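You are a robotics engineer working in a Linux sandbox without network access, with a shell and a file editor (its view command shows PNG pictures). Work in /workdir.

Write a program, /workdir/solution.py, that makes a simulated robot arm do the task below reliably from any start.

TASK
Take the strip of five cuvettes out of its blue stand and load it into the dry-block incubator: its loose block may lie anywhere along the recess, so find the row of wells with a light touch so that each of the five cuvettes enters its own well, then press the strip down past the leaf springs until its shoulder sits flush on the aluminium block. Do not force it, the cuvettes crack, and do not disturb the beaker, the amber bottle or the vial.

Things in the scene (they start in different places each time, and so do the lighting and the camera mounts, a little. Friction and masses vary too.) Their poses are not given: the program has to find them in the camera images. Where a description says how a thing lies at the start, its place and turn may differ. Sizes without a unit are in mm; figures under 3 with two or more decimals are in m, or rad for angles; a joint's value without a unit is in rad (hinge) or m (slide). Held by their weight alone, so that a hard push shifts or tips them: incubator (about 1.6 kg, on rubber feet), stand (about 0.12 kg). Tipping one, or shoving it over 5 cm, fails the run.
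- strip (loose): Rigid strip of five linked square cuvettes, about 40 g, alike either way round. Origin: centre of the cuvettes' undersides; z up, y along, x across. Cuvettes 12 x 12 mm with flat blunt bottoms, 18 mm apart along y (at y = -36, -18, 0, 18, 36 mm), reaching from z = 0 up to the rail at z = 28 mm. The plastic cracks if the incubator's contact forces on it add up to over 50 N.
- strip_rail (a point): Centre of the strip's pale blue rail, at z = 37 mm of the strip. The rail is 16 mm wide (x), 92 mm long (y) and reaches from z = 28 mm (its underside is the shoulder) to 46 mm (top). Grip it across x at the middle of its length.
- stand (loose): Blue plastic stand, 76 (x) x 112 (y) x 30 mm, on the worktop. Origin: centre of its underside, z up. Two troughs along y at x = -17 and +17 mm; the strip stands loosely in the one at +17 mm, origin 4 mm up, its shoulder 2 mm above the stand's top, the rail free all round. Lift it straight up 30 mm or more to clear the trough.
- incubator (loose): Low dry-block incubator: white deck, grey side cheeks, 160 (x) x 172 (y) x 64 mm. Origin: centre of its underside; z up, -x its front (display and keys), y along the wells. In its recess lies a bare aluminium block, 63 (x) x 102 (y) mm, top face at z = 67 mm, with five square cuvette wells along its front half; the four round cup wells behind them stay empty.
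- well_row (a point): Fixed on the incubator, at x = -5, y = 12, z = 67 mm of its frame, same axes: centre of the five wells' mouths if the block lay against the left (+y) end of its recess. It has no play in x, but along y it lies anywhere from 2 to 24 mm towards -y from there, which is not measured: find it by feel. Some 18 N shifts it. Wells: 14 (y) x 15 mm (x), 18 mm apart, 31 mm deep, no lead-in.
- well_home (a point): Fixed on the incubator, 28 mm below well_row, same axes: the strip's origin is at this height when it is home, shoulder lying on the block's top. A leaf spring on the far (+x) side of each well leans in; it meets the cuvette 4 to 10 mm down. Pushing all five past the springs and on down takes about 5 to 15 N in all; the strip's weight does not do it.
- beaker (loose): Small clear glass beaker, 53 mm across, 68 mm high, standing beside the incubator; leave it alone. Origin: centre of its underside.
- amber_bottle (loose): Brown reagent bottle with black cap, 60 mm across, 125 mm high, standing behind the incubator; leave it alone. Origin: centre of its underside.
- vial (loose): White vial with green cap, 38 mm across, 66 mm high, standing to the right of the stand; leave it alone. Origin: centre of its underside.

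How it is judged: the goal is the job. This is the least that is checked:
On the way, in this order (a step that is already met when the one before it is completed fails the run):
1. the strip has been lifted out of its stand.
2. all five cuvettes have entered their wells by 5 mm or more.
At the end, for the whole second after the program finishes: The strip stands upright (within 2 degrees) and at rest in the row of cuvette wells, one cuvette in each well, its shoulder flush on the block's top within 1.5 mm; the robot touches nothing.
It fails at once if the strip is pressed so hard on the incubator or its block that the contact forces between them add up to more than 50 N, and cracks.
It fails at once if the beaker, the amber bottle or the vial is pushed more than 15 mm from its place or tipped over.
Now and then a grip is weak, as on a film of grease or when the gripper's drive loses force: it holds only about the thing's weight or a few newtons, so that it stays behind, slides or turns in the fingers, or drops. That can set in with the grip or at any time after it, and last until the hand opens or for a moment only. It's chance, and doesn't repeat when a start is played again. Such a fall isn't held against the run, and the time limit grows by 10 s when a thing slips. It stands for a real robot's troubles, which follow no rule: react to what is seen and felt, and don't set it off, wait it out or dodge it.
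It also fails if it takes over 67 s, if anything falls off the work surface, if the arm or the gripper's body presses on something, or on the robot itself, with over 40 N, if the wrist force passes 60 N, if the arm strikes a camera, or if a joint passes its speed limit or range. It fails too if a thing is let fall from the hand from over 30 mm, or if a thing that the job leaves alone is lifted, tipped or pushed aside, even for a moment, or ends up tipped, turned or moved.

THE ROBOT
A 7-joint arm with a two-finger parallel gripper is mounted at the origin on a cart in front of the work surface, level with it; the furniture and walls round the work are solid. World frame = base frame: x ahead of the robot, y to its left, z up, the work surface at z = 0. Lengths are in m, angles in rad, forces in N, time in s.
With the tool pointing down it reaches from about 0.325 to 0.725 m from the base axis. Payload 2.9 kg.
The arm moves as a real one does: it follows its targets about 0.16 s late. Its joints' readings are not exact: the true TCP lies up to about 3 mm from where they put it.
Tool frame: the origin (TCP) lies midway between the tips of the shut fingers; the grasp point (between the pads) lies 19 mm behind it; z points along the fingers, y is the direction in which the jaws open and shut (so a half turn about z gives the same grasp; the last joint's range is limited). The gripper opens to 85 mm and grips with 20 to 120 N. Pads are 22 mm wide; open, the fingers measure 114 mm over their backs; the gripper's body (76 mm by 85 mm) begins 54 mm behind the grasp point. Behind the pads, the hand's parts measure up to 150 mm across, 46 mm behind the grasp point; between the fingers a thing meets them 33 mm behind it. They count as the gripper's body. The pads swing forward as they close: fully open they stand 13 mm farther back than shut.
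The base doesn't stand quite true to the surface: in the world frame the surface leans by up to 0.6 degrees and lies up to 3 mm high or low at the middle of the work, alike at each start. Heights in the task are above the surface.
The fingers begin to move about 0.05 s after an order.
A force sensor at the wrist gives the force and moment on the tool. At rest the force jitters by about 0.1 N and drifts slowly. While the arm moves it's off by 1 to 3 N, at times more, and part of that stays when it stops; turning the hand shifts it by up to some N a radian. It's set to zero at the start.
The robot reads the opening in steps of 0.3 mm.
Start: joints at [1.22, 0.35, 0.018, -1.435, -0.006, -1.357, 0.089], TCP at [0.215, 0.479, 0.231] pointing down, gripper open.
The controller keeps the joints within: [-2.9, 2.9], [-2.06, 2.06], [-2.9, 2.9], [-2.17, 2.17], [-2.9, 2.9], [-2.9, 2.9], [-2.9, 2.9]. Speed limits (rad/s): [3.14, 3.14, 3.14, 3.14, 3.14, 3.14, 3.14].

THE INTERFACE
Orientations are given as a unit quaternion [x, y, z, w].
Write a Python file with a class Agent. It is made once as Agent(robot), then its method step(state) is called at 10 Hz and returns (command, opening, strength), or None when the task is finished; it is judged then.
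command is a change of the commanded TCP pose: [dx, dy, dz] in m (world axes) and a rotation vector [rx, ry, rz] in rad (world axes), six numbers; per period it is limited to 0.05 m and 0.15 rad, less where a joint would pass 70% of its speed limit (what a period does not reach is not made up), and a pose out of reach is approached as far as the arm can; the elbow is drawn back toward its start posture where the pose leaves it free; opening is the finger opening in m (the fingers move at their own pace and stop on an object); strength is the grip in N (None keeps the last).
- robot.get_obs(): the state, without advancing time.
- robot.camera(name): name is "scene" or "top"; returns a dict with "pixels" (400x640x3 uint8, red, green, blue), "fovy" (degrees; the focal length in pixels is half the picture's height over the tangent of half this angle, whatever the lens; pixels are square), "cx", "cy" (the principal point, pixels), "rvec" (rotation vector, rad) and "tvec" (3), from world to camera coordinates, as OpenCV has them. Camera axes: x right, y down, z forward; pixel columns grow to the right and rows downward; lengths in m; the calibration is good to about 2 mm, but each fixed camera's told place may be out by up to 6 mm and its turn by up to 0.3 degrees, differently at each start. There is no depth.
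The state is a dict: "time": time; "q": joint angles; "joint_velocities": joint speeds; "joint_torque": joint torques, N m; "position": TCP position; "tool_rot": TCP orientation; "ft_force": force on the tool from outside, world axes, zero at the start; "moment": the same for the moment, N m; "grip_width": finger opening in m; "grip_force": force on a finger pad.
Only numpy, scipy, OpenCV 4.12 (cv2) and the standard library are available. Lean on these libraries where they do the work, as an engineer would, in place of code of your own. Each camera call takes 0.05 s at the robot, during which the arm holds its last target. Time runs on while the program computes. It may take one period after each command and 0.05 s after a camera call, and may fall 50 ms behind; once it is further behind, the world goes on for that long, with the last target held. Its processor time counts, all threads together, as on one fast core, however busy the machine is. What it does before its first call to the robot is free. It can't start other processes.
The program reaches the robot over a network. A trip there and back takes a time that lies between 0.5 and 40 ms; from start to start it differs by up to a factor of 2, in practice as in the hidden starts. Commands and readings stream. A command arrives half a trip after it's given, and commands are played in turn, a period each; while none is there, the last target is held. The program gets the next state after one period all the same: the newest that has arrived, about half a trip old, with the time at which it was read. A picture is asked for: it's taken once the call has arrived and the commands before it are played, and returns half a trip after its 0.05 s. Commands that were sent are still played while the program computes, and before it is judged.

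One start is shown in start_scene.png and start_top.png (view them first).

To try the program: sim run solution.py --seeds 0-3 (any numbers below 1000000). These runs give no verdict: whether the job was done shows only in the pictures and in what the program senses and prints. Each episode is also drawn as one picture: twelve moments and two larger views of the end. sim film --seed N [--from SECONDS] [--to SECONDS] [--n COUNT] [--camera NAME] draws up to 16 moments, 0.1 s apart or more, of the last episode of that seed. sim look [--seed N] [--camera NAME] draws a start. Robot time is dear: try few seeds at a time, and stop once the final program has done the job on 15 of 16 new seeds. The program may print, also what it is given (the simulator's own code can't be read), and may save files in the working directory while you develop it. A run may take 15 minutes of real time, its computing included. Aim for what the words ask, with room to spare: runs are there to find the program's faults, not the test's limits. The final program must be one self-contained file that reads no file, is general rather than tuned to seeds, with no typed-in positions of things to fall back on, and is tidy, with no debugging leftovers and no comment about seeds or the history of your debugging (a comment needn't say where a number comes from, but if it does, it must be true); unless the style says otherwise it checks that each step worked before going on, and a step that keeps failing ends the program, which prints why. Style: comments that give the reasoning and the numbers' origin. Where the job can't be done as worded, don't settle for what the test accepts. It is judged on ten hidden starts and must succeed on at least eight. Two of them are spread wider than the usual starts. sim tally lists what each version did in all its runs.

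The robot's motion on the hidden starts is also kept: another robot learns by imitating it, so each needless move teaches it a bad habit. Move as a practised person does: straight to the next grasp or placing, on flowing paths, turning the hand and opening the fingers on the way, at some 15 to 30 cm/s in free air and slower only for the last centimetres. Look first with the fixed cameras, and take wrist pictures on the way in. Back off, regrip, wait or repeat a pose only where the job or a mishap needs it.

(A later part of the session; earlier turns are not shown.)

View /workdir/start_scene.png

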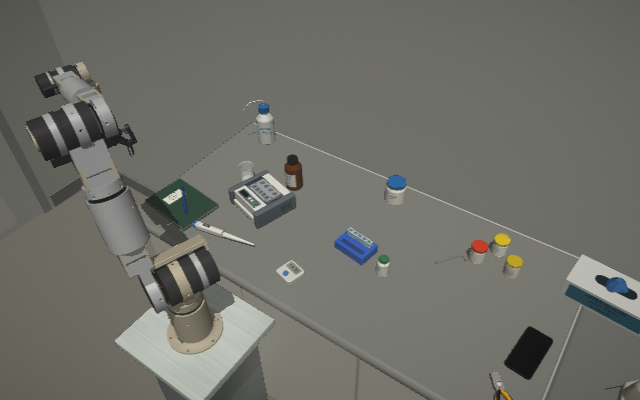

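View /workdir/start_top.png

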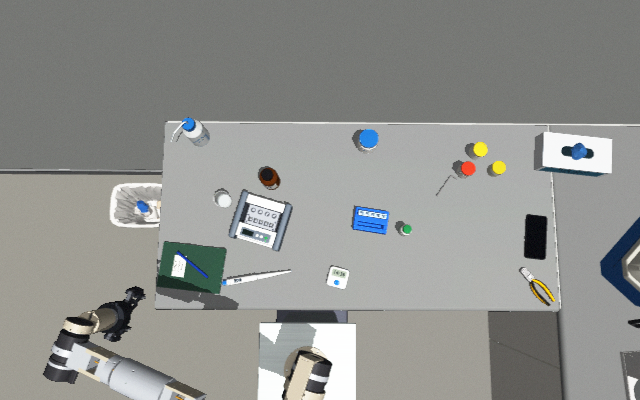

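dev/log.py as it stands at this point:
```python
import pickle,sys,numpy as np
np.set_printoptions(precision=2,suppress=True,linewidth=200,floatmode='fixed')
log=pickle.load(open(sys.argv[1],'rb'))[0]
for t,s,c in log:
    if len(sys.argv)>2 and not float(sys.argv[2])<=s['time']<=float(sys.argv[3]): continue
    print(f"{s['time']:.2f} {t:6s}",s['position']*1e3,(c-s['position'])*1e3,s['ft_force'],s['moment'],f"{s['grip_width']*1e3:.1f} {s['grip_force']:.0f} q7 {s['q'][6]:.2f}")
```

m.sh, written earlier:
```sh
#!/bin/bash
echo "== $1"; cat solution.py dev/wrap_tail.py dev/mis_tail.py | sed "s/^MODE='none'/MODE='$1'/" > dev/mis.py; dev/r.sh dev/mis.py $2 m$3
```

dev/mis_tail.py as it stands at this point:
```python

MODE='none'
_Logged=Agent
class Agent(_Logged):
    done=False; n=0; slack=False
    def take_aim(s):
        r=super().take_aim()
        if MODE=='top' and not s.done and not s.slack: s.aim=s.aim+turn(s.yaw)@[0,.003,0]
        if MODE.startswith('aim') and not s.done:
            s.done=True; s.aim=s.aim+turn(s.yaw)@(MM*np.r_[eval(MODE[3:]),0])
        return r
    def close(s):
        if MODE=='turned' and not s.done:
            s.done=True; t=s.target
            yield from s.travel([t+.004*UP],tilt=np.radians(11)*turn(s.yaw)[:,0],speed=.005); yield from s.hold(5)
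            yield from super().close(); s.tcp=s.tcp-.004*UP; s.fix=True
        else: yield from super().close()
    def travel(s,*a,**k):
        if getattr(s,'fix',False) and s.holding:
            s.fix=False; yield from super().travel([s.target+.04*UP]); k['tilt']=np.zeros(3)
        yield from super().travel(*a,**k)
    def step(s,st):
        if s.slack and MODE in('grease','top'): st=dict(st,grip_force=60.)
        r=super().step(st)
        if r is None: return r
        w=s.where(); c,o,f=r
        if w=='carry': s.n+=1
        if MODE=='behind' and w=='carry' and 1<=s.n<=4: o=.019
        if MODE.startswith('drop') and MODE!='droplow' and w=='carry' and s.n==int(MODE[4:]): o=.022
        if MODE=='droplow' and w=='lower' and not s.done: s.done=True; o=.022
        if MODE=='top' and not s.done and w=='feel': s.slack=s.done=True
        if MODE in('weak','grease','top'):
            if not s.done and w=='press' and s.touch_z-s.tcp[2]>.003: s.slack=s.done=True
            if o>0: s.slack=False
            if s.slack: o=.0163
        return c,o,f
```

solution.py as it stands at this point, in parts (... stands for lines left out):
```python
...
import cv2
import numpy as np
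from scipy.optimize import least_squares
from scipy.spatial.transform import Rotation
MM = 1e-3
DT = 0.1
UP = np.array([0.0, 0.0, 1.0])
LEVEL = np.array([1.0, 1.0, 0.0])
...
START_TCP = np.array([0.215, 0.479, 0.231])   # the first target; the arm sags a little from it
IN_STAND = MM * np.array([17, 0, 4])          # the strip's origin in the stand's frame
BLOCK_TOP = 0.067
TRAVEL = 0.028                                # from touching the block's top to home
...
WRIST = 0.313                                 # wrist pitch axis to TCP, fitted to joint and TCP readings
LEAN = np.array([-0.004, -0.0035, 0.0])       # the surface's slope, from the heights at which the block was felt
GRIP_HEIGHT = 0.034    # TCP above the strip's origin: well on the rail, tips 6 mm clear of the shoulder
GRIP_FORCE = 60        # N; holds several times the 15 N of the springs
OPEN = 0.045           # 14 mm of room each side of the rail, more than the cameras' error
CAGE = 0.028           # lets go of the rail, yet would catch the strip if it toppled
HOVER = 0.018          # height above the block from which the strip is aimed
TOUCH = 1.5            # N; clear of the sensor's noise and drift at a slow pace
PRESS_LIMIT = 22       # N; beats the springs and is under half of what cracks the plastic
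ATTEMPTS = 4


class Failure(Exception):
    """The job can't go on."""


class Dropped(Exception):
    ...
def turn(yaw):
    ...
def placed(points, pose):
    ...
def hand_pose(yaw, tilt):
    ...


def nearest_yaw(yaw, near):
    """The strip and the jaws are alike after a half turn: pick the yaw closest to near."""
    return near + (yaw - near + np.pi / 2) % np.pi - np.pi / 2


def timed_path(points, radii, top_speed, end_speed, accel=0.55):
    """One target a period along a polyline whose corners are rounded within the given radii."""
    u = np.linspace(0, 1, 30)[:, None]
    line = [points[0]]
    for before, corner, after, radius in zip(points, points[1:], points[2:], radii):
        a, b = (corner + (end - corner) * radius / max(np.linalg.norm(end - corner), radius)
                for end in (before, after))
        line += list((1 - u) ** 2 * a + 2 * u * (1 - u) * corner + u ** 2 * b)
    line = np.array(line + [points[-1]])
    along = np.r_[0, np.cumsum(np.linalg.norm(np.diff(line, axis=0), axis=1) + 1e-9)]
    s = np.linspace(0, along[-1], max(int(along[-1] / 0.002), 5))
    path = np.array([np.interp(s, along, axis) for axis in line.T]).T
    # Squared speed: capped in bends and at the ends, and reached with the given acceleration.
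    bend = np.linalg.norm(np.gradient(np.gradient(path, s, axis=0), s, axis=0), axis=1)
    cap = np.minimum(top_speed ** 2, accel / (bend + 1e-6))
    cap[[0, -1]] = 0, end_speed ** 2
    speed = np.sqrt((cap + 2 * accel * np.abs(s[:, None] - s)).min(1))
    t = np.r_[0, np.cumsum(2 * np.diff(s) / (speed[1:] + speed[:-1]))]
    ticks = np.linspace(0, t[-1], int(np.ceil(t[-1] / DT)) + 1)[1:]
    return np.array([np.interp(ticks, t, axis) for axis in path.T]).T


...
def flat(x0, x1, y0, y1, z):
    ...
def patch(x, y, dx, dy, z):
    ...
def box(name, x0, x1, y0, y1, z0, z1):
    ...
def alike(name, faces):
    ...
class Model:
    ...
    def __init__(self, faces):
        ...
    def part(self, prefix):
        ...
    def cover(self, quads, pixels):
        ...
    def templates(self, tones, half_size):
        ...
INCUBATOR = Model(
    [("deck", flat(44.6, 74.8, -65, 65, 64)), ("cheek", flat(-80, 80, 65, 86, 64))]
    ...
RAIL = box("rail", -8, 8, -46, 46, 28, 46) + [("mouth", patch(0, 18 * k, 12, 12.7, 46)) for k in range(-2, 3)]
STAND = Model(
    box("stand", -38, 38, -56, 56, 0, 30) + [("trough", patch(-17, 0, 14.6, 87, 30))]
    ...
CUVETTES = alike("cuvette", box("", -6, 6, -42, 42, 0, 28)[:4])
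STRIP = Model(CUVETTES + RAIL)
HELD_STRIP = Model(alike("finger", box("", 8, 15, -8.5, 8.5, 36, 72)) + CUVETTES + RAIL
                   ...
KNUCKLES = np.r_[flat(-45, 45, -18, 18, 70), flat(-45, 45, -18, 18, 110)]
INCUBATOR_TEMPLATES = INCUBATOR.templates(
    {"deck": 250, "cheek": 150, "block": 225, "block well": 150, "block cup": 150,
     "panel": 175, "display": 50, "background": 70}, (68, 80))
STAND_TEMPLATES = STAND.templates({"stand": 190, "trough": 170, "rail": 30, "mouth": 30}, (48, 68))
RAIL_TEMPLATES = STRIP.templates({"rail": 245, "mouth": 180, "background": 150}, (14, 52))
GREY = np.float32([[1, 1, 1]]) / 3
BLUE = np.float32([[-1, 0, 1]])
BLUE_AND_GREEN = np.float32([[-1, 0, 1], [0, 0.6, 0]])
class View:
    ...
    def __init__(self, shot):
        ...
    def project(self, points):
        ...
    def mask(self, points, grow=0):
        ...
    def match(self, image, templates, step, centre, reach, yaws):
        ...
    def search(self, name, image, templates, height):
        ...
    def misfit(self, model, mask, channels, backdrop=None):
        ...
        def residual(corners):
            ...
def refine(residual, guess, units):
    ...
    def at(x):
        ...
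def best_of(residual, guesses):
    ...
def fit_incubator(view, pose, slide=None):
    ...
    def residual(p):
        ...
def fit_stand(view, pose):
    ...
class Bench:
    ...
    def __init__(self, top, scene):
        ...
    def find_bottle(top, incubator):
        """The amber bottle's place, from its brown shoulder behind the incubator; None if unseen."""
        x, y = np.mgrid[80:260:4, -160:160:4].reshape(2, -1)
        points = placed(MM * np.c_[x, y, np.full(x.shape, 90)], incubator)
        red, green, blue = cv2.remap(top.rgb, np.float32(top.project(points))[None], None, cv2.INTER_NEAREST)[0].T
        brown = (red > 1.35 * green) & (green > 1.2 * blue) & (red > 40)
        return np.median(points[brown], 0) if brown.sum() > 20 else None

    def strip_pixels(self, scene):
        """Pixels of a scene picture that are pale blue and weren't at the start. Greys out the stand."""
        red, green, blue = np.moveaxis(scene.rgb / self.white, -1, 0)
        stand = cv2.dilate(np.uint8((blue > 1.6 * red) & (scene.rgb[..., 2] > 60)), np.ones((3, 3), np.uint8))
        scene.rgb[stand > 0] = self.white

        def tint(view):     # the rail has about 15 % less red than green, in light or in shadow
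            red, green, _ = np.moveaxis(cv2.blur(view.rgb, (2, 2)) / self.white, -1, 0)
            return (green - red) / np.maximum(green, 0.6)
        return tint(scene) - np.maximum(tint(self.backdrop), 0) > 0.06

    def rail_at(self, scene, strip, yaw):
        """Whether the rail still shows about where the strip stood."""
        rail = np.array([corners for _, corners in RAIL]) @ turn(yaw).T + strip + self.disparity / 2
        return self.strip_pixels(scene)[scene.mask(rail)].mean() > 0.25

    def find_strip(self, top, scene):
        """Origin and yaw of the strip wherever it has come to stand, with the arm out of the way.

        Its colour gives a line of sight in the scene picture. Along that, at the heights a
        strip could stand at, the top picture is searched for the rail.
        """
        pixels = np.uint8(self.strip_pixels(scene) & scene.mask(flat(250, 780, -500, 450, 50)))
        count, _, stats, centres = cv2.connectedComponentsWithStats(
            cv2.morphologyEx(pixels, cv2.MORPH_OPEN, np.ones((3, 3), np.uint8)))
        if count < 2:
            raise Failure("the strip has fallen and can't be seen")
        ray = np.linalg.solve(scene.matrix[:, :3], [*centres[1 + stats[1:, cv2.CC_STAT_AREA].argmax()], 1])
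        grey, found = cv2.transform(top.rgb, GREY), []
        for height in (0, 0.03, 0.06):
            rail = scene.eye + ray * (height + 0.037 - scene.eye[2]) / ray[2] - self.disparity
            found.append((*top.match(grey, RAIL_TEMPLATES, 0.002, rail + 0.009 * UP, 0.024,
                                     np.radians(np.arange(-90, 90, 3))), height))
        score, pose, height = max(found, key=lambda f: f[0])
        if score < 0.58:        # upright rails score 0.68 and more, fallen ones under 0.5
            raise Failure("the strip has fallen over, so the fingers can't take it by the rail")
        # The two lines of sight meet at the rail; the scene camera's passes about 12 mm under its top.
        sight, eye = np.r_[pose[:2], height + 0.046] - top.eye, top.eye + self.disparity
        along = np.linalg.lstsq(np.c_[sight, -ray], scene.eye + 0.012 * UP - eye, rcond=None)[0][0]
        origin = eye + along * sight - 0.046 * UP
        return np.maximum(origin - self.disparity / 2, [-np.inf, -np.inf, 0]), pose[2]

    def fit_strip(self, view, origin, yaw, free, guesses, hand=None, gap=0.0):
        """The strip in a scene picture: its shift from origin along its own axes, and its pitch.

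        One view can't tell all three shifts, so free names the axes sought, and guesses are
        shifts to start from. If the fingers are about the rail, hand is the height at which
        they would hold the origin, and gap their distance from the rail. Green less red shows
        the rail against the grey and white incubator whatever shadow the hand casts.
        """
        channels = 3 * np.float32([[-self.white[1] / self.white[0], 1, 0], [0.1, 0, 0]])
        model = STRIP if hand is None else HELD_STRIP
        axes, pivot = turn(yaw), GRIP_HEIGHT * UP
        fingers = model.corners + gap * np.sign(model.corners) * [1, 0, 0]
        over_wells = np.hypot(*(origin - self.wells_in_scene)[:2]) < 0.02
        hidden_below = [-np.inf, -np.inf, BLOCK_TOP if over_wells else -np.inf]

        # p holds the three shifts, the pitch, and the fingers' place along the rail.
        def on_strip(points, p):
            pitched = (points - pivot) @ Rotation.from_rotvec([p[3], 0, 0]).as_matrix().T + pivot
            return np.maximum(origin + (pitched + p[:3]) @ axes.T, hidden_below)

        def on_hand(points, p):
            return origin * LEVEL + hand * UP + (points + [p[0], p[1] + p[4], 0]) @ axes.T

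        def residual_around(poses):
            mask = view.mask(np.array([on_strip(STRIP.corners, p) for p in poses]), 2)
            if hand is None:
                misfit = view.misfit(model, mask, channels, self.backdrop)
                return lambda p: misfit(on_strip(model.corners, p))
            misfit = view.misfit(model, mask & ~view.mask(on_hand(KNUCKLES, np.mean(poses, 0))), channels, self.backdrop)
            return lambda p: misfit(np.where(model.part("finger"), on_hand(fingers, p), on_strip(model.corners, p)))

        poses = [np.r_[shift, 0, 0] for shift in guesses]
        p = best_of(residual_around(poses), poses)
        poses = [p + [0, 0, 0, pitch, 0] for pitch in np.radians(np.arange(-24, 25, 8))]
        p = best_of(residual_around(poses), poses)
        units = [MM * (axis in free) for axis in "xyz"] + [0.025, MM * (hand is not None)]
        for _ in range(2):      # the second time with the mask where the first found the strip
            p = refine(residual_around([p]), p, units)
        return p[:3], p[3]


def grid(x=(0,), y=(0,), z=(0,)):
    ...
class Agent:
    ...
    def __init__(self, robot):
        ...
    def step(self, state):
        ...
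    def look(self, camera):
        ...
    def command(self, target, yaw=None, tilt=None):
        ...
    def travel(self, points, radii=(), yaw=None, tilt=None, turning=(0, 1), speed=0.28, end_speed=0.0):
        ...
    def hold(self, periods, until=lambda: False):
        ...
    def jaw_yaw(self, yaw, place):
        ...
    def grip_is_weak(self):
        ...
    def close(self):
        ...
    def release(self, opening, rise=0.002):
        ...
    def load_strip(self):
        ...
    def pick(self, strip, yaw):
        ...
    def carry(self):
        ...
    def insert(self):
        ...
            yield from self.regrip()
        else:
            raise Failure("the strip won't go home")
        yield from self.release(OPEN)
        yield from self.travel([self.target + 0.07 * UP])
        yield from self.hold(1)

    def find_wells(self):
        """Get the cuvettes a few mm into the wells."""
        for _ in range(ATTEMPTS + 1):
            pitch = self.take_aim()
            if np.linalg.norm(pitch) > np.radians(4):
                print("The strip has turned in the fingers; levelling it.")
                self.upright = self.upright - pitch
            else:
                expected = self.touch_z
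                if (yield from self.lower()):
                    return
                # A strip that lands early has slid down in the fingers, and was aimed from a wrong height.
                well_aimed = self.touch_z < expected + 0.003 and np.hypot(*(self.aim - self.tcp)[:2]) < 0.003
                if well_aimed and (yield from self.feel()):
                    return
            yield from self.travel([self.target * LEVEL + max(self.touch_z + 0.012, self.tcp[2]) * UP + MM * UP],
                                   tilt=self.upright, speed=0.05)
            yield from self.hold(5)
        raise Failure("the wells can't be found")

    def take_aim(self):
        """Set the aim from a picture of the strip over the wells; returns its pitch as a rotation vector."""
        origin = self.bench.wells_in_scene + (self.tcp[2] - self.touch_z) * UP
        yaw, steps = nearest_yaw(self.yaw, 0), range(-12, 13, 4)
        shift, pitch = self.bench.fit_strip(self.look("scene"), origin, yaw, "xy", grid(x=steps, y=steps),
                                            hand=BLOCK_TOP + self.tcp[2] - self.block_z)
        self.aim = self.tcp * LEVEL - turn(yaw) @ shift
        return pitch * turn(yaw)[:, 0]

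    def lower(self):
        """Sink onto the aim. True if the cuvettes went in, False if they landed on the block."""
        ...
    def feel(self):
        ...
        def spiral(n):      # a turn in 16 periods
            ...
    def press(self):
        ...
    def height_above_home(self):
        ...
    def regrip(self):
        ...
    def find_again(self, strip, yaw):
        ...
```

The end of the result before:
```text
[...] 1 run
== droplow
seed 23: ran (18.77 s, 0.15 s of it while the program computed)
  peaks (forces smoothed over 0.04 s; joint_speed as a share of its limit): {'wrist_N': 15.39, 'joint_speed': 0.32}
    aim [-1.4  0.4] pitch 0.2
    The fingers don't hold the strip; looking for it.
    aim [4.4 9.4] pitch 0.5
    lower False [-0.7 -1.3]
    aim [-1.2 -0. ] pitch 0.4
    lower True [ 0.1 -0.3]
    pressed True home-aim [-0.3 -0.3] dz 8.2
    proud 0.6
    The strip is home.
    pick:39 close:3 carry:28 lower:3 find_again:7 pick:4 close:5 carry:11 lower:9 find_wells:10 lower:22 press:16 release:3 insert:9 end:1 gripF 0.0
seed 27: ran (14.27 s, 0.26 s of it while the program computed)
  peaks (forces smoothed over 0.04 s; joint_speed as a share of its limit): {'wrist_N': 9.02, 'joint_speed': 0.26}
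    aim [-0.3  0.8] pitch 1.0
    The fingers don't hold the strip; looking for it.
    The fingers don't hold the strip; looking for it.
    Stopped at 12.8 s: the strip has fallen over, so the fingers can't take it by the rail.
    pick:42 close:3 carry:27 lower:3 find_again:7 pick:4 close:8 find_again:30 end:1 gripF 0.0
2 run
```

```bash
cd /workdir; cat > dev/t10.py <<'E'
import sys;sys.path.insert(0,'.')
from solution import *
import pickle
rows=[]
for f in sys.argv[1:]:
    log,shots,info=pickle.load(open(f,'rb'));b=Bench(View(shots[0]['shot']),View(shots[1]['shot']));r=[]
    for s in shots[2:][-5:]:
        v=View(s['shot']);u=v.project(b.wells+.04*UP).astype(int);r.append(v.rgb[u[1]-35:u[1]+25,u[0]-30:u[0]+30,::-1]*1.2)
    rows.append(np.hstack(r+[r[0]*0]*(5-len(r))))
cv2.imwrite('/tmp/a.png',cv2.resize(np.vstack(rows).clip(0,255).astype(np.uint8),None,fx=6,fy=6,interpolation=cv2.INTER_CUBIC))
E
python3 dev/t10.py data/mh20.pkl data/mk27.pkl; python3 dev/log.py data/mk27.pkl 7.5 10.2 | cut -c1-130
```

View /tmp/a.png

```text
7.50 lower  [550.91 104.99 118.95] [-0.22 -0.16 -5.41] [-0.21  0.23 -0.43] [ 0.01 -0.01  0.00] 14.3 61 q7 -1.19
7.66 lower  [550.88 105.05 116.39] [-0.23 -0.07 -4.65] [ 0.24  0.43 -0.13] [ 0.03  0.00 -0.02] 19.0 0 q7 -1.19
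7.76 lower  [550.95 104.71 115.02] [-0.34  0.41 -5.08] [-0.32  0.24 -0.13] [0.01 0.00 0.02] 17.2 0 q7 -1.19
7.86 find_again [550.87 104.47 113.23] [-0.26  0.65 -3.29] [0.25 0.05 0.26] [ 0.01 -0.00  0.01] 2.4 0 q7 -1.19
7.96 find_again [550.85 104.16 111.55] [-0.24  0.96 -1.61] [-0.09  0.02  0.11] [0.00 0.00 0.01] 0.0 0 q7 -1.19
8.06 find_again [550.87 103.89 110.73] [-0.26  1.23 -0.79] [-0.10  0.25  0.19] [0.01 0.00 0.01] 0.0 0 q7 -1.19
8.16 find_again [550.95 103.58 110.48] [-0.34  1.53 -0.54] [-0.20  0.17  0.17] [0.02 0.02 0.01] 4.8 0 q7 -1.19
8.26 find_again [551.03 103.25 110.40] [-0.42  1.86 -0.45] [-0.09  0.09  0.26] [ 0.01  0.01 -0.01] 19.6 0 q7 -1.19
8.36 find_again [551.05 103.00 110.34] [-0.44  2.12 -0.40] [ 0.14 -0.15  0.17] [-0.01 -0.01  0.00] 34.5 0 q7 -1.19
8.46 find_again [550.97 102.96 110.22] [-0.35  2.16 -0.28] [-0.10 -0.09  0.26] [-0.00  0.01 -0.00] 49.3 0 q7 -1.19
8.56 pick   [550.88 103.00 110.20] [-0.32  2.37 -2.81] [-0.37 -0.56 -0.07] [-0.01  0.01  0.01] 64.2 0 q7 -1.19
8.66 pick   [550.71 104.09 110.03] [-0.18  1.37 -8.44] [-0.17 -0.20  0.06] [-0.00  0.02  0.01] 70.1 0 q7 -1.19
8.76 pick   [550.90 104.81 108.50] [-0.37  0.66 -9.50] [0.07 0.25 0.38] [ 0.01 -0.00  0.00] 70.1 0 q7 -1.19
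8.86 pick   [550.53 105.23 104.62] [-0.01  0.24 -5.62] [ 0.00  0.17 -0.45] [ 0.01  0.02 -0.00] 70.1 0 q7 -1.19
8.96 close  [550.34 105.38 101.39] [ 0.19  0.08 -2.39] [-0.24 -0.01 -0.30] [-0.00  0.01  0.01] 70.1 0 q7 -1.19
9.06 close  [550.41 105.42  99.99] [ 0.11  0.05 -0.99] [-0.19  0.25 -0.13] [-0.00  0.01  0.00] 65.3 0 q7 -1.19
9.16 close  [550.47 105.48  99.54] [ 0.05 -0.01 -0.54] [-0.22  0.17 -0.06] [ 0.02  0.02 -0.01] 50.8 0 q7 -1.19
9.26 close  [550.46 105.46  99.36] [ 0.07  0.01 -0.36] [-0.21  0.11  0.27] [ 0.01 -0.02 -0.00] 35.6 0 q7 -1.19
9.36 close  [550.48 105.46  99.34] [ 0.05  0.01 -0.34] [-0.11  0.18  0.14] [ 0.01  0.00 -0.01] 20.5 0 q7 -1.19
9.46 close  [550.47 105.44  99.33] [ 0.05  0.02 -0.33] [-0.03  0.12  0.27] [0.01 0.00 0.00] 5.3 0 q7 -1.19
9.56 close  [550.44 105.43  99.27] [ 0.09  0.04 -0.27] [-0.16  0.05  0.30] [ 0.02 -0.01 -0.01] 0.0 0 q7 -1.19
9.66 close  [550.39 105.44  99.24] [ 0.13  0.03 -0.24] [ 0.02 -0.02  0.36] [ 0.01  0.00 -0.01] 0.0 0 q7 -1.19
9.76 find_again [550.37 105.40  99.22] [ 0.15  0.06 -0.22] [-0.22  0.06  0.39] [0.01 0.01 0.01] 0.0 0 q7 -1.19
9.86 find_again [550.36 105.42  99.19] [ 0.17  0.05 -0.19] [-0.10  0.03  0.22] [ 0.01 -0.00  0.00] 0.0 0 q7 -1.19
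9.96 find_again [550.31 105.38  99.13] [0.21 0.08 2.67] [-0.23  0.00  0.32] [0.01 0.01 0.02] 0.0 0 q7 -1.19
10.06 find_again [550.30 105.39  99.17] [ 0.23  0.07 10.73] [-0.11  0.22  0.38] [ 0.01 -0.01  0.01] 4.8 0 q7 -1.19
10.16 find_again [550.01 105.35  99.19] [ 0.51  0.11 24.29] [0.60 0.31 0.03] [ 0.02 -0.08  0.00] 19.6 0 q7 -1.19
```

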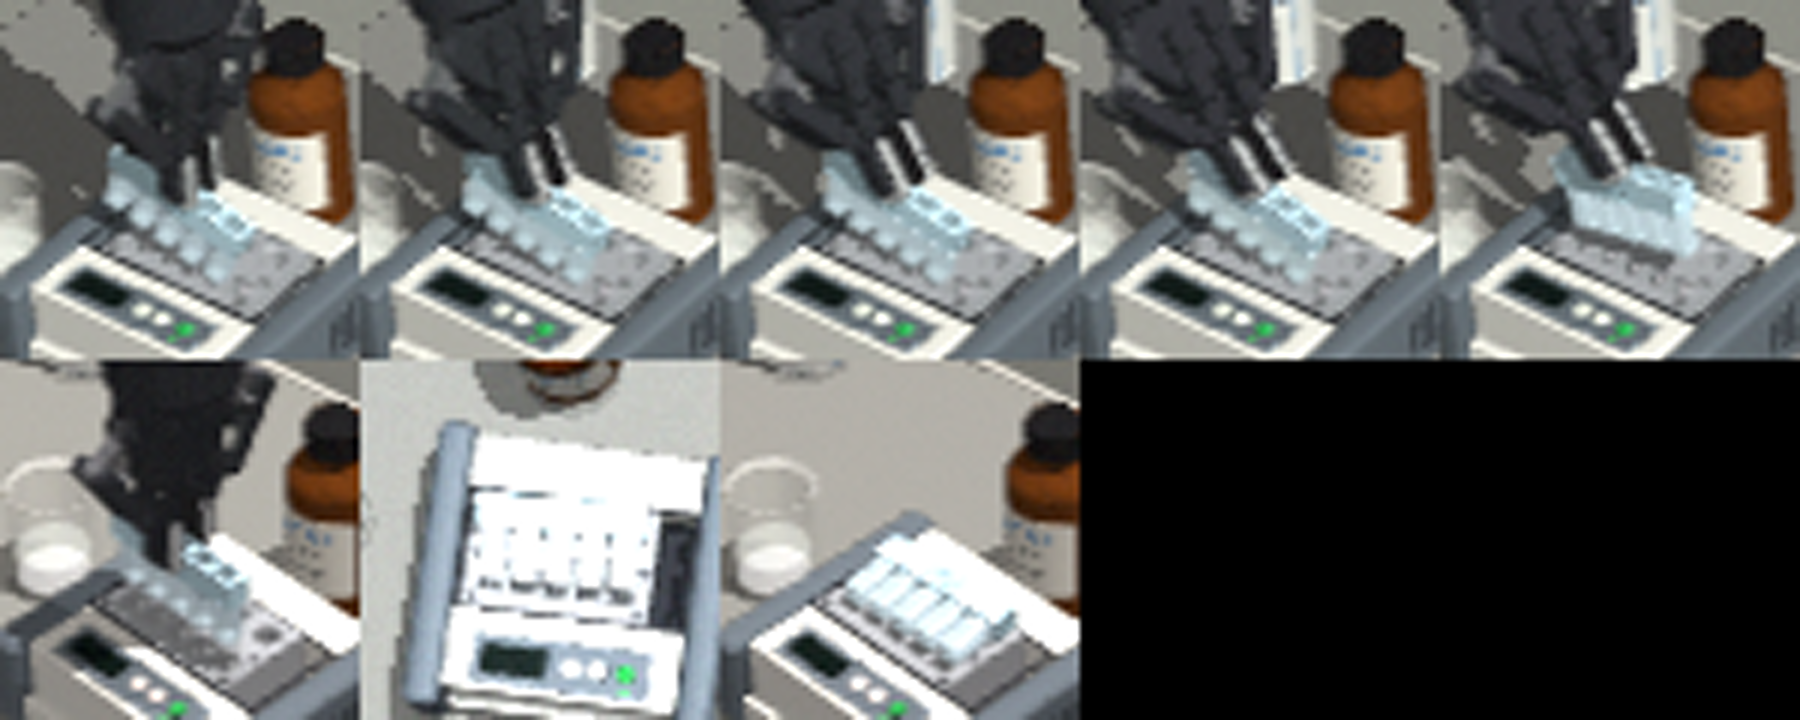

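```bash
cd /workdir; python3 - <<'E'
s=open('solution.py').read()
s=s.replace("passes about 12 mm under its top","passes about 7 mm under its top").replace("scene.eye + 0.012 * UP - eye","scene.eye + 0.007 * UP - eye")
a=s.index("    def find_wells(self):");b=s.index("    def take_aim(self):")
s=s[:a]+'''    def find_wells(self):
        """Get the cuvettes a few mm into the wells."""
        for _ in range(ATTEMPTS + 1):
            pitch = self.take_aim()
            if np.linalg.norm(pitch) > np.radians(4):
                print("The strip has turned in the fingers; levelling it.")
                self.upright = self.upright - pitch
                if np.linalg.norm(self.upright) > np.radians(30):
                    raise Failure("the strip hangs too crooked in the fingers")
                # Its low end may be on the block already, so lift that clear before turning.
                here = self.target * LEVEL
                yield from self.travel([here + (self.touch_z + HOVER + 0.02) * UP], speed=0.1)
                yield from self.travel([here + (self.touch_z + HOVER) * UP], tilt=self.upright, speed=0.025)
            else:
                expected = self.touch_z
                if (yield from self.lower()):
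                    return
                # A strip that lands early has slid down in the fingers, and was aimed from a wrong height.
                well_aimed = self.touch_z < expected + 0.003 and np.hypot(*(self.aim - self.tcp)[:2]) < 0.003
                if well_aimed and (yield from self.feel()):
                    return
                yield from self.travel([self.aim + (self.touch_z + 0.012) * UP], tilt=self.upright, speed=0.05)
            yield from self.hold(5)
        raise Failure("the wells can't be found")

'''+s[b:]
open('solution.py','w').write(s)
E
dev/m.sh drop8 20 h; dev/m.sh turned 28 e; sed -n '/^# ---.* doing/,$p' solution.py
```

```text
== drop8
seed 20: ran (28.13 s, 0.23 s of it while the program computed)
  peaks (forces smoothed over 0.04 s; joint_speed as a share of its limit): {'wrist_N': 13.63, 'joint_speed': 0.32}
    The fingers don't hold the strip; looking for it.
    aim [ 2.3 -3. ] pitch 19.8
    The strip has turned in the fingers; levelling it.
    aim [4.  1.3] pitch -0.1
    lower False [ 0.5 -0.2]
    aim [-1.4 -4. ] pitch -0.2
    lower False [ 0.3 -0.1]
    pressed True home-aim [-3.  -0.9] dz 6.3
    proud -0.2
    The strip is home.
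    pick:40 close:3 carry:10 find_again:36 pick:39 close:3 carry:29 find_wells:20 lower:9 find_wells:10 lower:19 feel:16 press:15 release:3 insert:9 end:1 gripF 0.0
1 run
== turned
seed 28: ran (18.45 s, 0.16 s of it while the program computed)
  peaks (forces smoothed over 0.04 s; joint_speed as a share of its limit): {'wrist_N': 13.21, 'joint_speed': 0.41}
    aim [5.7 5.4] pitch -8.5
    The strip has turned in the fingers; levelling it.
    aim [6.4 5.4] pitch -0.8
    lower False [0.4 0.2]
    aim [4.3 1.8] pitch -1.7
    lower False [0.1 0.3]
    pressed True home-aim [-1.6 -3.3] dz 4.1
    proud 0.6
    The strip is home.
    pick:33 close:21 carry:24 find_wells:20 lower:10 find_wells:9 lower:14 feel:6 press:17 release:3 insert:9 end:1 gripF 58.6
1 run
# ---------------------------------------------------------------- doing

class Agent:
    """The job is a generator that yields one command a period."""

    def __init__(self, robot):
        self.robot = robot
        self.job = self.load_strip()
        self.bench = None
        # The commanded pose.
        self.target, self.yaw, self.tilt = START_TCP, None, np.zeros(3)
        self.opening = OPEN
        self.holding = False
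        self.force_zero = np.zeros(3)
        self.aim = None         # where the TCP puts the strip over the wells, with z = 0
        self.block_z = None     # the TCP's height when a strip held as intended meets the block's top
        self.touch_z = None     # the same for the strip as it really sits in the fingers
        self.upright = None     # the hand's tilt at which the strip stands upright

    def step(self, state):
        self.state = state
        self.tcp = np.array(state["position"])
        self.hand = Rotation.from_quat(state["tool_rot"]).as_matrix()
        self.force = np.array(state["ft_force"]) - self.force_zero
        if self.yaw is None:
            self.yaw = np.arctan2(self.hand[1, 1], self.hand[0, 1])
        try:
            return next(self.job, None)
        except Failure as failure:
            print(f"Stopped at {state['time']:.1f} s: {failure}.")
            return None

    # ---- moving

    def look(self, camera):
        return View(self.robot.camera(camera))

    def command(self, target, yaw=None, tilt=None):
        """The command for one period that moves the target to the given pose."""
        if self.holding and self.state["grip_width"] < 0.009:
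            raise Dropped
        yaw = self.yaw if yaw is None else yaw
        tilt = self.tilt if tilt is None else tilt
        rotation = (hand_pose(yaw, tilt) * hand_pose(self.yaw, self.tilt).inv()).as_rotvec()
        change = np.r_[target - self.target, rotation]
        self.target, self.yaw, self.tilt = target, yaw, tilt
        return change, self.opening, GRIP_FORCE

    def travel(self, points, radii=(), yaw=None, tilt=None, turning=(0, 1), speed=0.28, end_speed=0.0):
        """Flow through points, turning the hand over a part of the way. Stops on meeting something from above."""
        path = timed_path([self.target, *points], radii, speed, end_speed)
        yaw0, tilt0 = self.yaw, self.tilt
        yaw = yaw0 if yaw is None else yaw
        tilt = tilt0 if tilt is None else tilt
        for i, target in enumerate(path, 1):
            if target[2] < self.target[2] - MM and self.force[2] > 8:
                yield self.command(self.tcp)
                return
            u = np.interp(i / len(path), turning, (0, 1))
            u = u * u * (3 - 2 * u)
            yield self.command(target, yaw0 + u * (yaw - yaw0), tilt0 + u * (tilt - tilt0))

    def hold(self, periods, until=lambda: False):
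        for _ in range(periods):
            if until():
                break
            yield self.command(self.target)

    def jaw_yaw(self, yaw, place):
        """Of the two ways to hold the strip, the nearer, unless the last joint can't turn that far.

        With the tool down, that joint stands at about azimuth - yaw - 90 degrees; its limit is 2.9.
        """
        yaw = nearest_yaw(yaw, self.yaw)
        joint = np.arctan2(place[1], place[0]) - yaw - np.pi / 2
        return yaw + np.pi * np.sign(joint) if abs(joint) > 2.75 else yaw

    def grip_is_weak(self):
        return self.state["grip_force"] < GRIP_FORCE / 3

    def close(self):
        """Shut the fingers on the rail, and once more if the grip comes out weak."""
        for retry in (False, True):
            if retry:
                print("The grip is weak; gripping anew.")
                yield from self.release(CAGE, rise=0)
            self.opening = 0.0
            yield from self.hold(12, until=lambda: self.state["grip_width"] < 0.0175)
            yield from self.hold(3, until=lambda: not self.grip_is_weak())
            if not 0.009 < self.state["grip_width"] < 0.0175:       # the 16 mm rail reads 14 to 16 mm
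                raise Dropped
            if not self.grip_is_weak():
                break
        self.holding = True

    def release(self, opening, rise=0.002):
        """Open, rising a little: a loaded hand would lurch down when the strip no longer props it."""
        self.holding = False
        yield self.command(self.target * LEVEL + (self.tcp[2] + rise) * UP)
        for _ in range(8):
            if self.force[2] < 16:
                break
            yield self.command(self.target + MM * UP)
        self.opening = opening
        yield from self.hold(8, until=lambda: self.state["grip_width"] > 0.024)

    # ---- the job

    def load_strip(self):
        self.bench = Bench(self.look("top"), self.look("scene"))
        strip, yaw = self.bench.strip, self.bench.strip_yaw
        for _ in range(ATTEMPTS):
            try:
                yield from self.pick(strip, yaw)
                in_wells = np.hypot(*(strip - self.bench.wells)[:2]) < 0.01 and strip[2] < BLOCK_TOP - 0.003
                if not in_wells:
                    yield from self.carry()
                yield from self.insert()
            except Dropped:
                print("The fingers don't hold the strip; looking for it.")
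                strip, yaw = yield from self.find_again(strip, yaw)
                continue
            proud = self.height_above_home()
            if proud < 0.002:
                print("The strip is home.")
                return
            print(f"The strip stands {proud / MM:.0f} mm proud; pressing it again.")
            strip, yaw = self.target * LEVEL + (BLOCK_TOP - TRAVEL + proud) * UP, self.bench.wells_yaw
        raise Failure("the strip isn't home after several attempts")

    def pick(self, strip, yaw):
        grip = strip + GRIP_HEIGHT * UP
        if np.hypot(*(grip - self.target)[:2]) < 0.02:
            points, radii = [grip * LEVEL + self.target[2] * UP, grip], [0.02]
        else:
            # Stay above the 125 mm bottle, and bow outward if the straight way passes too near the base.
            above = grip * LEVEL + max(0.16, grip[2] + 0.09) * UP
            middle = (self.target + above) / 2
            middle[:2] *= max(1, 0.42 / np.hypot(*middle[:2]))
            points, radii = [middle, above, grip], [max(np.linalg.norm(above - middle) - 0.085, MM), 0.085]
        yield from self.travel(points, radii, self.jaw_yaw(yaw, grip), np.zeros(3), turning=(0, 0.8))
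        yield from self.hold(8, until=lambda: np.linalg.norm(self.tcp - grip) < 0.005)
        if np.linalg.norm(self.tcp - grip) > 0.007:
            raise Dropped
        yield from self.close()
        self.block_z = self.touch_z = self.tcp[2] + (self.bench.wells - strip) @ (UP + LEAN)
        self.aim, self.upright = self.tcp * LEVEL, np.zeros(3)

    def carry(self):
        """Lift straight up, cross over, and come down to just above the wells."""
        here, self.aim = self.target * LEVEL, self.bench.wells * LEVEL
        way = self.aim - here
        length = np.linalg.norm(way) + MM
        cruise = self.block_z + 0.035       # clear of the cheeks, the vial and the beaker
        if self.bench.bottle is not None:
            to_bottle = self.bench.bottle * LEVEL - here
            passing = np.linalg.norm(to_bottle - way * np.clip(to_bottle @ way / length ** 2, 0, 1))
            if passing < 0.08:              # the bottle's radius and half the strip
                cruise += 0.04
        points = [here + cruise * UP, self.aim + cruise * UP, self.aim + (self.block_z + HOVER) * UP]
        # The first bend begins over 45 mm up, well out of the trough.
        yield from self.travel(points, [min(0.045, 0.7 * length), min(0.02, 0.3 * length)],
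                               self.jaw_yaw(self.bench.wells_yaw, self.aim), turning=(0.25, 0.85), end_speed=0.02)
        # The arm catches up, creeping on so that its joints don't stick. In the air, the force should be nil.
        for _ in range(3):
            yield self.command(self.target - MM * UP * (self.force[2] < TOUCH))
        if self.force[2] < TOUCH:
            self.force_zero = self.force_zero + self.force

    def insert(self):
        for _ in range(ATTEMPTS):
            if self.tcp[2] > self.touch_z - 0.003:
                yield from self.find_wells()
            if (yield from self.press()):
                break
            print("The strip slips or sticks short of home; gripping anew.")
            yield from self.regrip()
        else:
            raise Failure("the strip won't go home")
        yield from self.release(OPEN)
        yield from self.travel([self.target + 0.07 * UP])
        yield from self.hold(1)

    def find_wells(self):
        """Get the cuvettes a few mm into the wells."""
        for _ in range(ATTEMPTS + 1):
            pitch = self.take_aim()
            if np.linalg.norm(pitch) > np.radians(4):
                print("The strip has turned in the fingers; levelling it.")
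                self.upright = self.upright - pitch
                if np.linalg.norm(self.upright) > np.radians(30):
                    raise Failure("the strip hangs too crooked in the fingers")
                # Its low end may be on the block already, so lift that clear before turning.
                here = self.target * LEVEL
                yield from self.travel([here + (self.touch_z + HOVER + 0.02) * UP], speed=0.1)
                yield from self.travel([here + (self.touch_z + HOVER) * UP], tilt=self.upright, speed=0.025)
            else:
                expected = self.touch_z
                if (yield from self.lower()):
                    return
                # A strip that lands early has slid down in the fingers, and was aimed from a wrong height.
                well_aimed = self.touch_z < expected + 0.003 and np.hypot(*(self.aim - self.tcp)[:2]) < 0.003
                if well_aimed and (yield from self.feel()):
                    return
                yield from self.travel([self.aim + (self.touch_z + 0.012) * UP], tilt=self.upright, speed=0.05)
            yield from self.hold(5)
        raise Failure("the wells can't be found")

    def take_aim(self):
        """Set the aim from a picture of the strip over the wells; returns its pitch as a rotation vector."""
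        origin = self.bench.wells_in_scene + (self.tcp[2] - self.touch_z) * UP
        yaw, steps = nearest_yaw(self.yaw, 0), range(-12, 13, 4)
        shift, pitch = self.bench.fit_strip(self.look("scene"), origin, yaw, "xy", grid(x=steps, y=steps),
                                            hand=BLOCK_TOP + self.tcp[2] - self.block_z)
        self.aim = self.tcp * LEVEL - turn(yaw) @ shift
        return pitch * turn(yaw)[:, 0]

    def lower(self):
        """Sink onto the aim. True if the cuvettes went in, False if they landed on the block."""
        for _ in range(80):
            height = self.tcp[2] - self.touch_z
            if height < -0.003:     # the block's height is known better than this; the springs come later
                return True
            if self.force[2] > TOUCH:
                self.touch_z = self.tcp[2]
                return False
            # A funnel: the lower the strip, the better it has to be lined up to sink on.
            miss = np.hypot(*(self.aim - self.tcp)[:2])
            lined_up = height < 0 or miss < 0.0006 + 0.6 * max(height - 0.001, 0)
            down = (0.0018 if height > 0.008 else 0.0008) if lined_up else 0.0002
            # The target mustn't run far ahead of a sticking joint, or the landing would be hard.
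            z = max(self.target[2] - down, self.tcp[2] - 0.002 - 0.4 * max(height, 0))
            # Spread over the descent, the correction needs no joint to reverse.
            across = (self.aim - self.target * LEVEL) * np.clip(down / max(self.target[2] - self.touch_z - 0.005, MM), 0.25, 1)
            yield self.command(self.target * LEVEL + across + min(z, self.target[2]) * UP)
        raise Failure("the arm doesn't come down to the block")

    def feel(self):
        """Slide the strip over the block in a widening spiral; True once it drops into the wells.

        The big joints have friction worth up to 20 N at the hand, which would come to bear on
        the strip whenever they reversed. So they rest, and the wrist swings the strip, by under
        a degree. The turns lie 1.5 mm apart, less than the 2 mm of play that the wells leave.
        """
        start, pointing = self.tcp, self.hand[:, 2]
        centre = (self.aim - start) * LEVEL
        first = np.arctan2(centre[1], centre[0])
        side = np.cross(UP, start * LEVEL / np.hypot(*start[:2]))

        def spiral(n):      # a turn in 16 periods
            angle = first + 2 * np.pi * n / 16
            return centre + MM * (0.8 + 1.5 * n / 16) * np.array([np.cos(angle), np.sin(angle), 0])

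        n, sink = 0, 0.0
        for _ in range(70):
            at = (self.tcp - start + GRIP_HEIGHT * (self.hand[:, 2] - pointing)) * LEVEL
            depth = self.touch_z - self.tcp[2]
            if depth > 0.002:
                return True
            if n > 44 or self.force[2] > 18:
                break
            if self.force[2] > TOUCH:
                n += 1
                # Friction holds the strip back, so the target runs ahead by the error that is left.
                swing = spiral(n + 1) + np.clip(1.3 * (spiral(n) - at), -0.004, 0.004)
                swing += 0.5 * side * (side @ swing)        # sideways the arm is softer
                # The joints' own integrators turn this offset into a touch of about 4 N.
                sink = depth + np.clip(0.0002 * (4 - self.force[2]), -0.0015, 0.0006)
            else:
                # The block has let go: stop sliding, and follow down.
                swing, sink = at, max(sink, depth) + 0.0007
            angle = swing / (WRIST + GRIP_HEIGHT)
            yield self.command(start + WRIST * angle - sink * UP, tilt=self.upright + np.cross(angle, UP))
        return False

    def press(self):
        """Push through the springs; True if the shoulder is felt to land at the right depth."""
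        home = self.touch_z - TRAVEL
        drag, stalled = 0.0, 0
        for _ in range(60):
            left, push = self.tcp[2] - home, self.force[2]
            if left < -0.003 or stalled > 5 or self.grip_is_weak():
                break
            if left > 0.004:
                drag, limit = max(push, 0.8 * drag), PRESS_LIMIT
            else:
                limit = min(drag + 9, PRESS_LIMIT)      # only a little more than sliding took
            # The arm is about 5 N/mm stiff: go half the way to the limit each period.
            down = np.clip(0.0001 * (limit - push), -0.001, 0.0022)
            give = np.clip(0.00008 * self.force * LEVEL, -0.0004, 0.0004)       # let the wells guide it
            before = self.tcp[2]
            yield self.command(self.target - down * UP + give, tilt=self.tilt + 0.3 * (self.upright - self.tilt))
            stalled = stalled + 1 if self.force[2] > limit - 4 and before - self.tcp[2] < 0.00015 else 0
            if stalled and abs(left) <= 0.003:
                return True
        return False

    def height_above_home(self):
        """How far the released strip is seen to stand above home, at the higher of its ends."""
        yaw = self.bench.wells_yaw
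        # The springs hold it against the wells' front walls, 1.5 mm from their centres.
        origin = self.bench.wells_in_scene + turn(yaw) @ [-0.0015, 0, -TRAVEL]
        shift, pitch = self.bench.fit_strip(self.look("scene"), origin, nearest_yaw(yaw, 0), "yz", grid(z=range(0, 29, 4)))
        return shift[2] + 0.046 * max(abs(pitch) - np.radians(2), 0)       # the fit's pitch is good to 2 degrees

    # ---- mishaps

    def regrip(self):
        """Let the strip stand where it is, in the wells or on the block, and take it by the rail again."""
        yield self.command(self.target * LEVEL + self.tcp[2] * UP)
        held_at = self.tcp * LEVEL
        yield from self.release(CAGE)
        yield from self.hold(2)
        yaw, rise = nearest_yaw(self.yaw, 0), self.tcp[2] - self.block_z
        shift, _ = self.bench.fit_strip(self.look("scene"), self.bench.wells_in_scene + held_at - self.aim, yaw, "yz",
                                        grid(y=(-6, 0, 6), z=range(-28, 5, 4)),
                                        hand=BLOCK_TOP + rise, gap=(CAGE - 0.016) / 2)
        grip = held_at + turn(yaw) @ [0, shift[1], 0] + (self.block_z + np.clip(shift[2], -TRAVEL, 0)) * UP
        self.upright = np.zeros(3)
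        yield from self.travel([grip], tilt=self.upright, speed=0.06)
        yield from self.hold(10, until=lambda: np.linalg.norm(self.tcp - grip) < 0.001)
        yield from self.close()
        self.touch_z = self.block_z + self.tcp[2] - grip[2]

    def find_again(self, strip, yaw):
        """Where the strip is now: where it was if it stayed behind, on the wells, or wherever it fell."""
        was_held, self.holding = self.holding, False
        yield from self.hold(2)
        self.opening = OPEN
        if was_held and np.hypot(*(self.tcp - strip)[:2]) < 0.012 and self.bench.rail_at(self.look("scene"), strip, yaw):
            return strip, yaw
        if was_held and np.hypot(*(self.tcp - self.bench.wells)[:2]) < 0.02:
            # It stands or leans in the wells' mouths, and jaws that close from far out set it upright.
            self.opening = 0.07
            yield from self.hold(8, until=lambda: self.state["grip_width"] > 0.06)
            return self.aim + (BLOCK_TOP - 0.002) * UP, self.yaw
        # From its start pose the arm hides nothing from either camera.
        above = self.target * LEVEL + max(0.18, self.target[2] + MM) * UP
        middle = (above + START_TCP) / 2
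        middle[:2] *= max(1, 0.42 / np.hypot(*middle[:2]))
        yield from self.travel([above, middle, START_TCP], [0.03, 0.1], self.jaw_yaw(self.yaw, START_TCP),
                               np.zeros(3), turning=(0.2, 1))
        return self.bench.find_strip(self.look("top"), self.look("scene"))
```

```bash
cd /workdir; python3 - <<'E'
s=open('solution.py').read()
def rep(a,b):
    global s
    assert s.count(a)==1,a
    s=s.replace(a,b)
rep('''def timed_path(points, radii, top_speed, end_speed, accel=0.55):''','''def timed_path(points, radii, top_speed, end_speed, least_time):''')
rep('''    u = np.linspace(0, 1, 30)[:, None]
    line =''','''    u = np.linspace(0, 1, 30)[:, None]
    line =''')
rep("and reached with the given acceleration.","and reached without exceeding ACCELERATION.")
rep("top_speed ** 2, accel /","top_speed ** 2, ACCELERATION /")
rep("2 * accel * np","2 * ACCELERATION * np")
rep("int(np.ceil(t[-1] / DT)) + 1)[1:]","int(np.ceil(max(t[-1], least_time) / DT)) + 1)[1:]")
rep('''ATTEMPTS = 4
''','''SPEED = 0.28           # m/s in free air
ACCELERATION = 0.55    # m/s2; reaches that speed in half a second
ATTEMPTS = 4
''')
a=s.index("    def travel(self");b=s.index("    def hold(self")
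s=s[:a]+'''    def travel(self, points, radii=(), yaw=None, tilt=None, turning=(0, 1), speed=SPEED, end_speed=0.0,
               abort=lambda: False):
        """Flow through points, turning the hand over a part of the way; False if aborted.

        Stops short if the hand comes down on something.
        """
        yaw0, tilt0 = self.yaw, self.tilt
        yaw = yaw0 if yaw is None else yaw
        tilt = tilt0 if tilt is None else tilt
        # The turn peaks at 1.5 times its mean rate, and what exceeds 0.15 rad a period would be lost.
        angle = np.hypot(yaw - yaw0, np.linalg.norm(tilt - tilt0))
        least_time = DT * 1.5 * angle / 0.12 / (turning[1] - turning[0])
        path = timed_path([self.target, *points], radii, speed, end_speed, least_time)
        for i, target in enumerate(path, 1):
            if abort():
                return False
            if target[2] < self.target[2] - MM and self.force[2] > 8:
                yield self.command(self.tcp)
                break
            u = np.interp(i / len(path), turning, (0, 1))
            u = u * u * (3 - 2 * u)
            yield self.command(target, yaw0 + u * (yaw - yaw0), tilt0 + u * (tilt - tilt0))
        return True

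'''+s[b:]
a=s.index("        # The first bend begins");b=s.index("    def insert(self):")
s=s[:a]+'''        # From the stand, the first bend begins over 50 mm up, well out of the trough.
        radii = [min(0.045, 0.7 * length), min(0.02, 0.3 * length)]
        start = self.target
        if not (yield from self.travel(
                points, radii, self.jaw_yaw(self.bench.wells_yaw, self.aim), turning=(0.25, 0.85), end_speed=0.02,
                abort=lambda: self.grip_is_weak() and self.target[2] < start[2] + 0.03)):
            # The grip gave way as the lift began: put the strip back rather than lose it on the way.
            yield from self.travel([start], speed=0.06)
            raise Dropped
        # The arm catches up, creeping on so that its joints don't stick. The move leaves the
        # force sensor up to 3 N off, which is taken out; anything more is a touch.
        for _ in range(3):
            yield self.command(self.target - MM * UP * (self.force[2] < 4))
        if self.force[2] < 4:
            self.force_zero = self.force_zero + self.force

'''+s[b:]
rep('''            if self.force[2] > TOUCH:
                self.touch_z = self.tcp[2]''','''            if self.force[2] > TOUCH * (2 if height > 0.004 else 1):    # higher up it moves faster, with more noise
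                self.touch_z = self.tcp[2]''')
rep('''            across = (self.aim - self.target * LEVEL) * np.clip(down / max(self.target[2] - self.touch_z - 0.005, MM), 0.25, 1)
''','''            share = np.clip(down / max(self.target[2] - self.touch_z - 0.005, MM), 0.25, 1)
            across = share * (self.aim - self.target * LEVEL)
''')
rep("# Spread over the descent, the correction needs no joint to reverse.","# The correction is spread over the descent, which keeps the joints moving.")
rep('''swings the strip, by under
        a degree.''','''swings the strip, by about
        a degree.''')
rep("            if proud < 0.002:\n","            if proud < 0.0014:      # flush means within 1.5 mm; a strip that is home reads within 0.6\n")
rep('''        shift, pitch = self.bench.fit_strip(self.look("scene"), origin, nearest_yaw(yaw, 0), "yz", grid(z=range(0, 29, 4)))
''','''        shift, pitch = self.bench.fit_strip(self.look("scene"), origin, nearest_yaw(yaw, 0), "yz",
                                            grid(z=range(0, 29, 4)))
''')
rep('''        self.opening = OPEN
        if was_held and np.hypot(*(self.tcp - strip)[:2]) < 0.012 and self.bench.rail_at(self.look("scene"), strip, yaw):
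            return strip, yaw
''','''        self.opening = OPEN
        if was_held and np.hypot(*(self.tcp - strip)[:2]) < 0.012:
            if self.state["grip_width"] > SHUT or self.bench.rail_at(self.look("scene"), strip, yaw):
                yield from self.hold(8, until=lambda: self.state["grip_width"] > CAGE)
                return strip, yaw
''')
rep('''self.state["grip_width"] < 0.009:''','''self.state["grip_width"] < SHUT:''')
rep('''            if not 0.009 < self.state["grip_width"] < 0.0175:       # the 16 mm rail reads 14 to 16 mm''','''            if not SHUT < self.state["grip_width"] < ON_RAIL:''')
rep('''self.state["grip_width"] < 0.0175)''','''self.state["grip_width"] < ON_RAIL)''')
rep('''HOVER = ''','''SHUT, ON_RAIL = 0.009, 0.0175       # openings between these mean a held rail, which reads 14 to 16 mm
HOVER = ''')
rep('''        over_wells = np.hypot(*(origin - self.wells_in_scene)[:2]) < 0.02
        hidden_below = [-np.inf, -np.inf, BLOCK_TOP if over_wells else -np.inf]
''','''        hidden_below = [-np.inf, -np.inf, BLOCK_TOP]
''')
rep('''"""The strip in a scene picture: its shift from origin along its own axes, and its pitch.''','''"""The strip at the wells in a scene picture: its shift from origin along its axes, and its pitch.''')
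rep('''            misfit = view.misfit(model, mask & ~view.mask(on_hand(KNUCKLES, np.mean(poses, 0))), channels, self.backdrop)
''','''            mask &= ~view.mask(on_hand(KNUCKLES, np.mean(poses, 0)))
            misfit = view.misfit(model, mask, channels, self.backdrop)
''')
a=s.index("    def strip_pixels");b=s.index("    def rail_at")
s=s[:a]+'''    def strip_pixels(self, scene):
        """Pixels of a scene picture that have turned pale blue since the start; the stand's blue is deeper."""
        red, _, blue = np.moveaxis(scene.rgb / self.white, -1, 0)
        stand = cv2.dilate(np.uint8((blue > 1.6 * red) & (scene.rgb[..., 2] > 60)), np.ones((3, 3), np.uint8))

        def tint(rgb):      # the rail has about 15 % less red than green, in light or in shadow
            red, green, _ = np.moveaxis(cv2.blur(rgb, (2, 2)) / self.white, -1, 0)
            return (green - red) / np.maximum(green, 0.6)
        without_stand = np.where(stand[..., None], self.white, scene.rgb)
        return tint(without_stand) - np.maximum(tint(self.backdrop.rgb), 0) > 0.06

'''+s[b:]
rep("scene.mask(rail)].mean() > 0.25","scene.mask(rail)].mean() > 0.25     # 0.5 and more with it, 0 without")
rep('''            raise Dropped
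        yield from self.close()''','''            raise Dropped       # something is in the way, so the strip isn't as it was seen
        yield from self.close()''')
rep('''    def pick(self, strip, yaw):
''','''    def pick(self, strip, yaw):
        """Take the strip that stands at the given place by the middle of its rail."""
''')
rep('''    def insert(self):
''','''    def insert(self):
        """From above the wells or partway in them, get the strip home, let go and withdraw."""
''')
open('solution.py','w').write(s)
m=open('dev/mis_tail.py').read()
m=m.replace("""        if MODE=='behind'""","""        if MODE=='lift' and w=='carry' and 2<=s.n<=9 and not s.done: o=.0160
        if MODE=='lift' and w=='find_again': s.done=True
        if MODE=='behind'""").replace("        yield from super().travel(*a,**k)","        return (yield from super().travel(*a,**k))")
open('dev/mis_tail.py','w').write(m)
E
awk 'length>120{print FILENAME":"FNR}' solution.py; python3 dev/t8.py | cut -c1-70 | awk 'NR%5==0'; dev/m.sh lift 29 o; dev/m.sh behind 30 p
```

```text
b8 frac 0.66 [0.83, 0.83, 0.67] [-1.5 -0.9  2.0] 1.0
ma13 frac 0.74 [0.85, 0.85, 0.59] [-0.3 -0.1  0.3] -1.4
me28 frac 0.69 [0.8, 0.79, 0.45] [ 0.7 -1.8  0.2] -1.5
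mj22 frac 0.62 [0.78, 0.77, 0.5] [ 0.2 -1.3  1.6] 0.1
mn26 frac 0.68 [0.79, 0.8, 0.37] [-0.4  0.1  0.5] 0.9
mf18 [0.8, 0.27, 0.29] (array([606.1, -58.9,   0.0]), np.float64(9.0))
data/c11.pkl [('take_aim', 0.0), ('height_above_home', 0.0)]
data/ma13.pkl [('take_aim', 0.0), ('height_above_home', 0.0)]
data/me28.pkl [('take_aim', 0.0), ('take_aim', 0.0)]
data/mj22.pkl [('find_again', 0.0)]
data/mn26.pkl [('take_aim', 0.0), ('height_above_home', 0.0)]
== lift
seed 29: ran (14.62 s, 0.16 s of it while the program computed)
  peaks (forces smoothed over 0.04 s; joint_speed as a share of its limit): {'wrist_N': 18.08, 'joint_speed': 0.24}
    The fingers don't hold the strip; looking for it.
    aim [-1.8  0.6] pitch -0.3
    lower False [ 0.3 -1.2]
    pressed True home-aim [-0.   0.6] dz -0.2
    proud 0.2
    The strip is home.
    pick:36 close:3 carry:5 find_again:4 pick:1 close:3 carry:21 lower:15 feel:11 press:16 release:5 insert:9 end:1 gripF 6.6
1 run
== behind
seed 30: ran (15.92 s, 0.15 s of it while the program computed)
  peaks (forces smoothed over 0.04 s; joint_speed as a share of its limit): {'wrist_N': 10.26, 'joint_speed': 0.29}
    The fingers don't hold the strip; looking for it.
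    The fingers don't hold the strip; looking for it.
    aim [1.9 1.6] pitch -0.4
    lower True [-0.1 -0. ]
    pressed True home-aim [-1.4 -0.3] dz -0.2
    proud 0.1
    The strip is home.
    pick:43 close:3 carry:3 find_again:4 pick:1 close:3 carry:3 find_again:4 pick:1 close:3 carry:29 lower:18 press:15 release:3 insert:9 end:1 gripF 0.0
1 run
```

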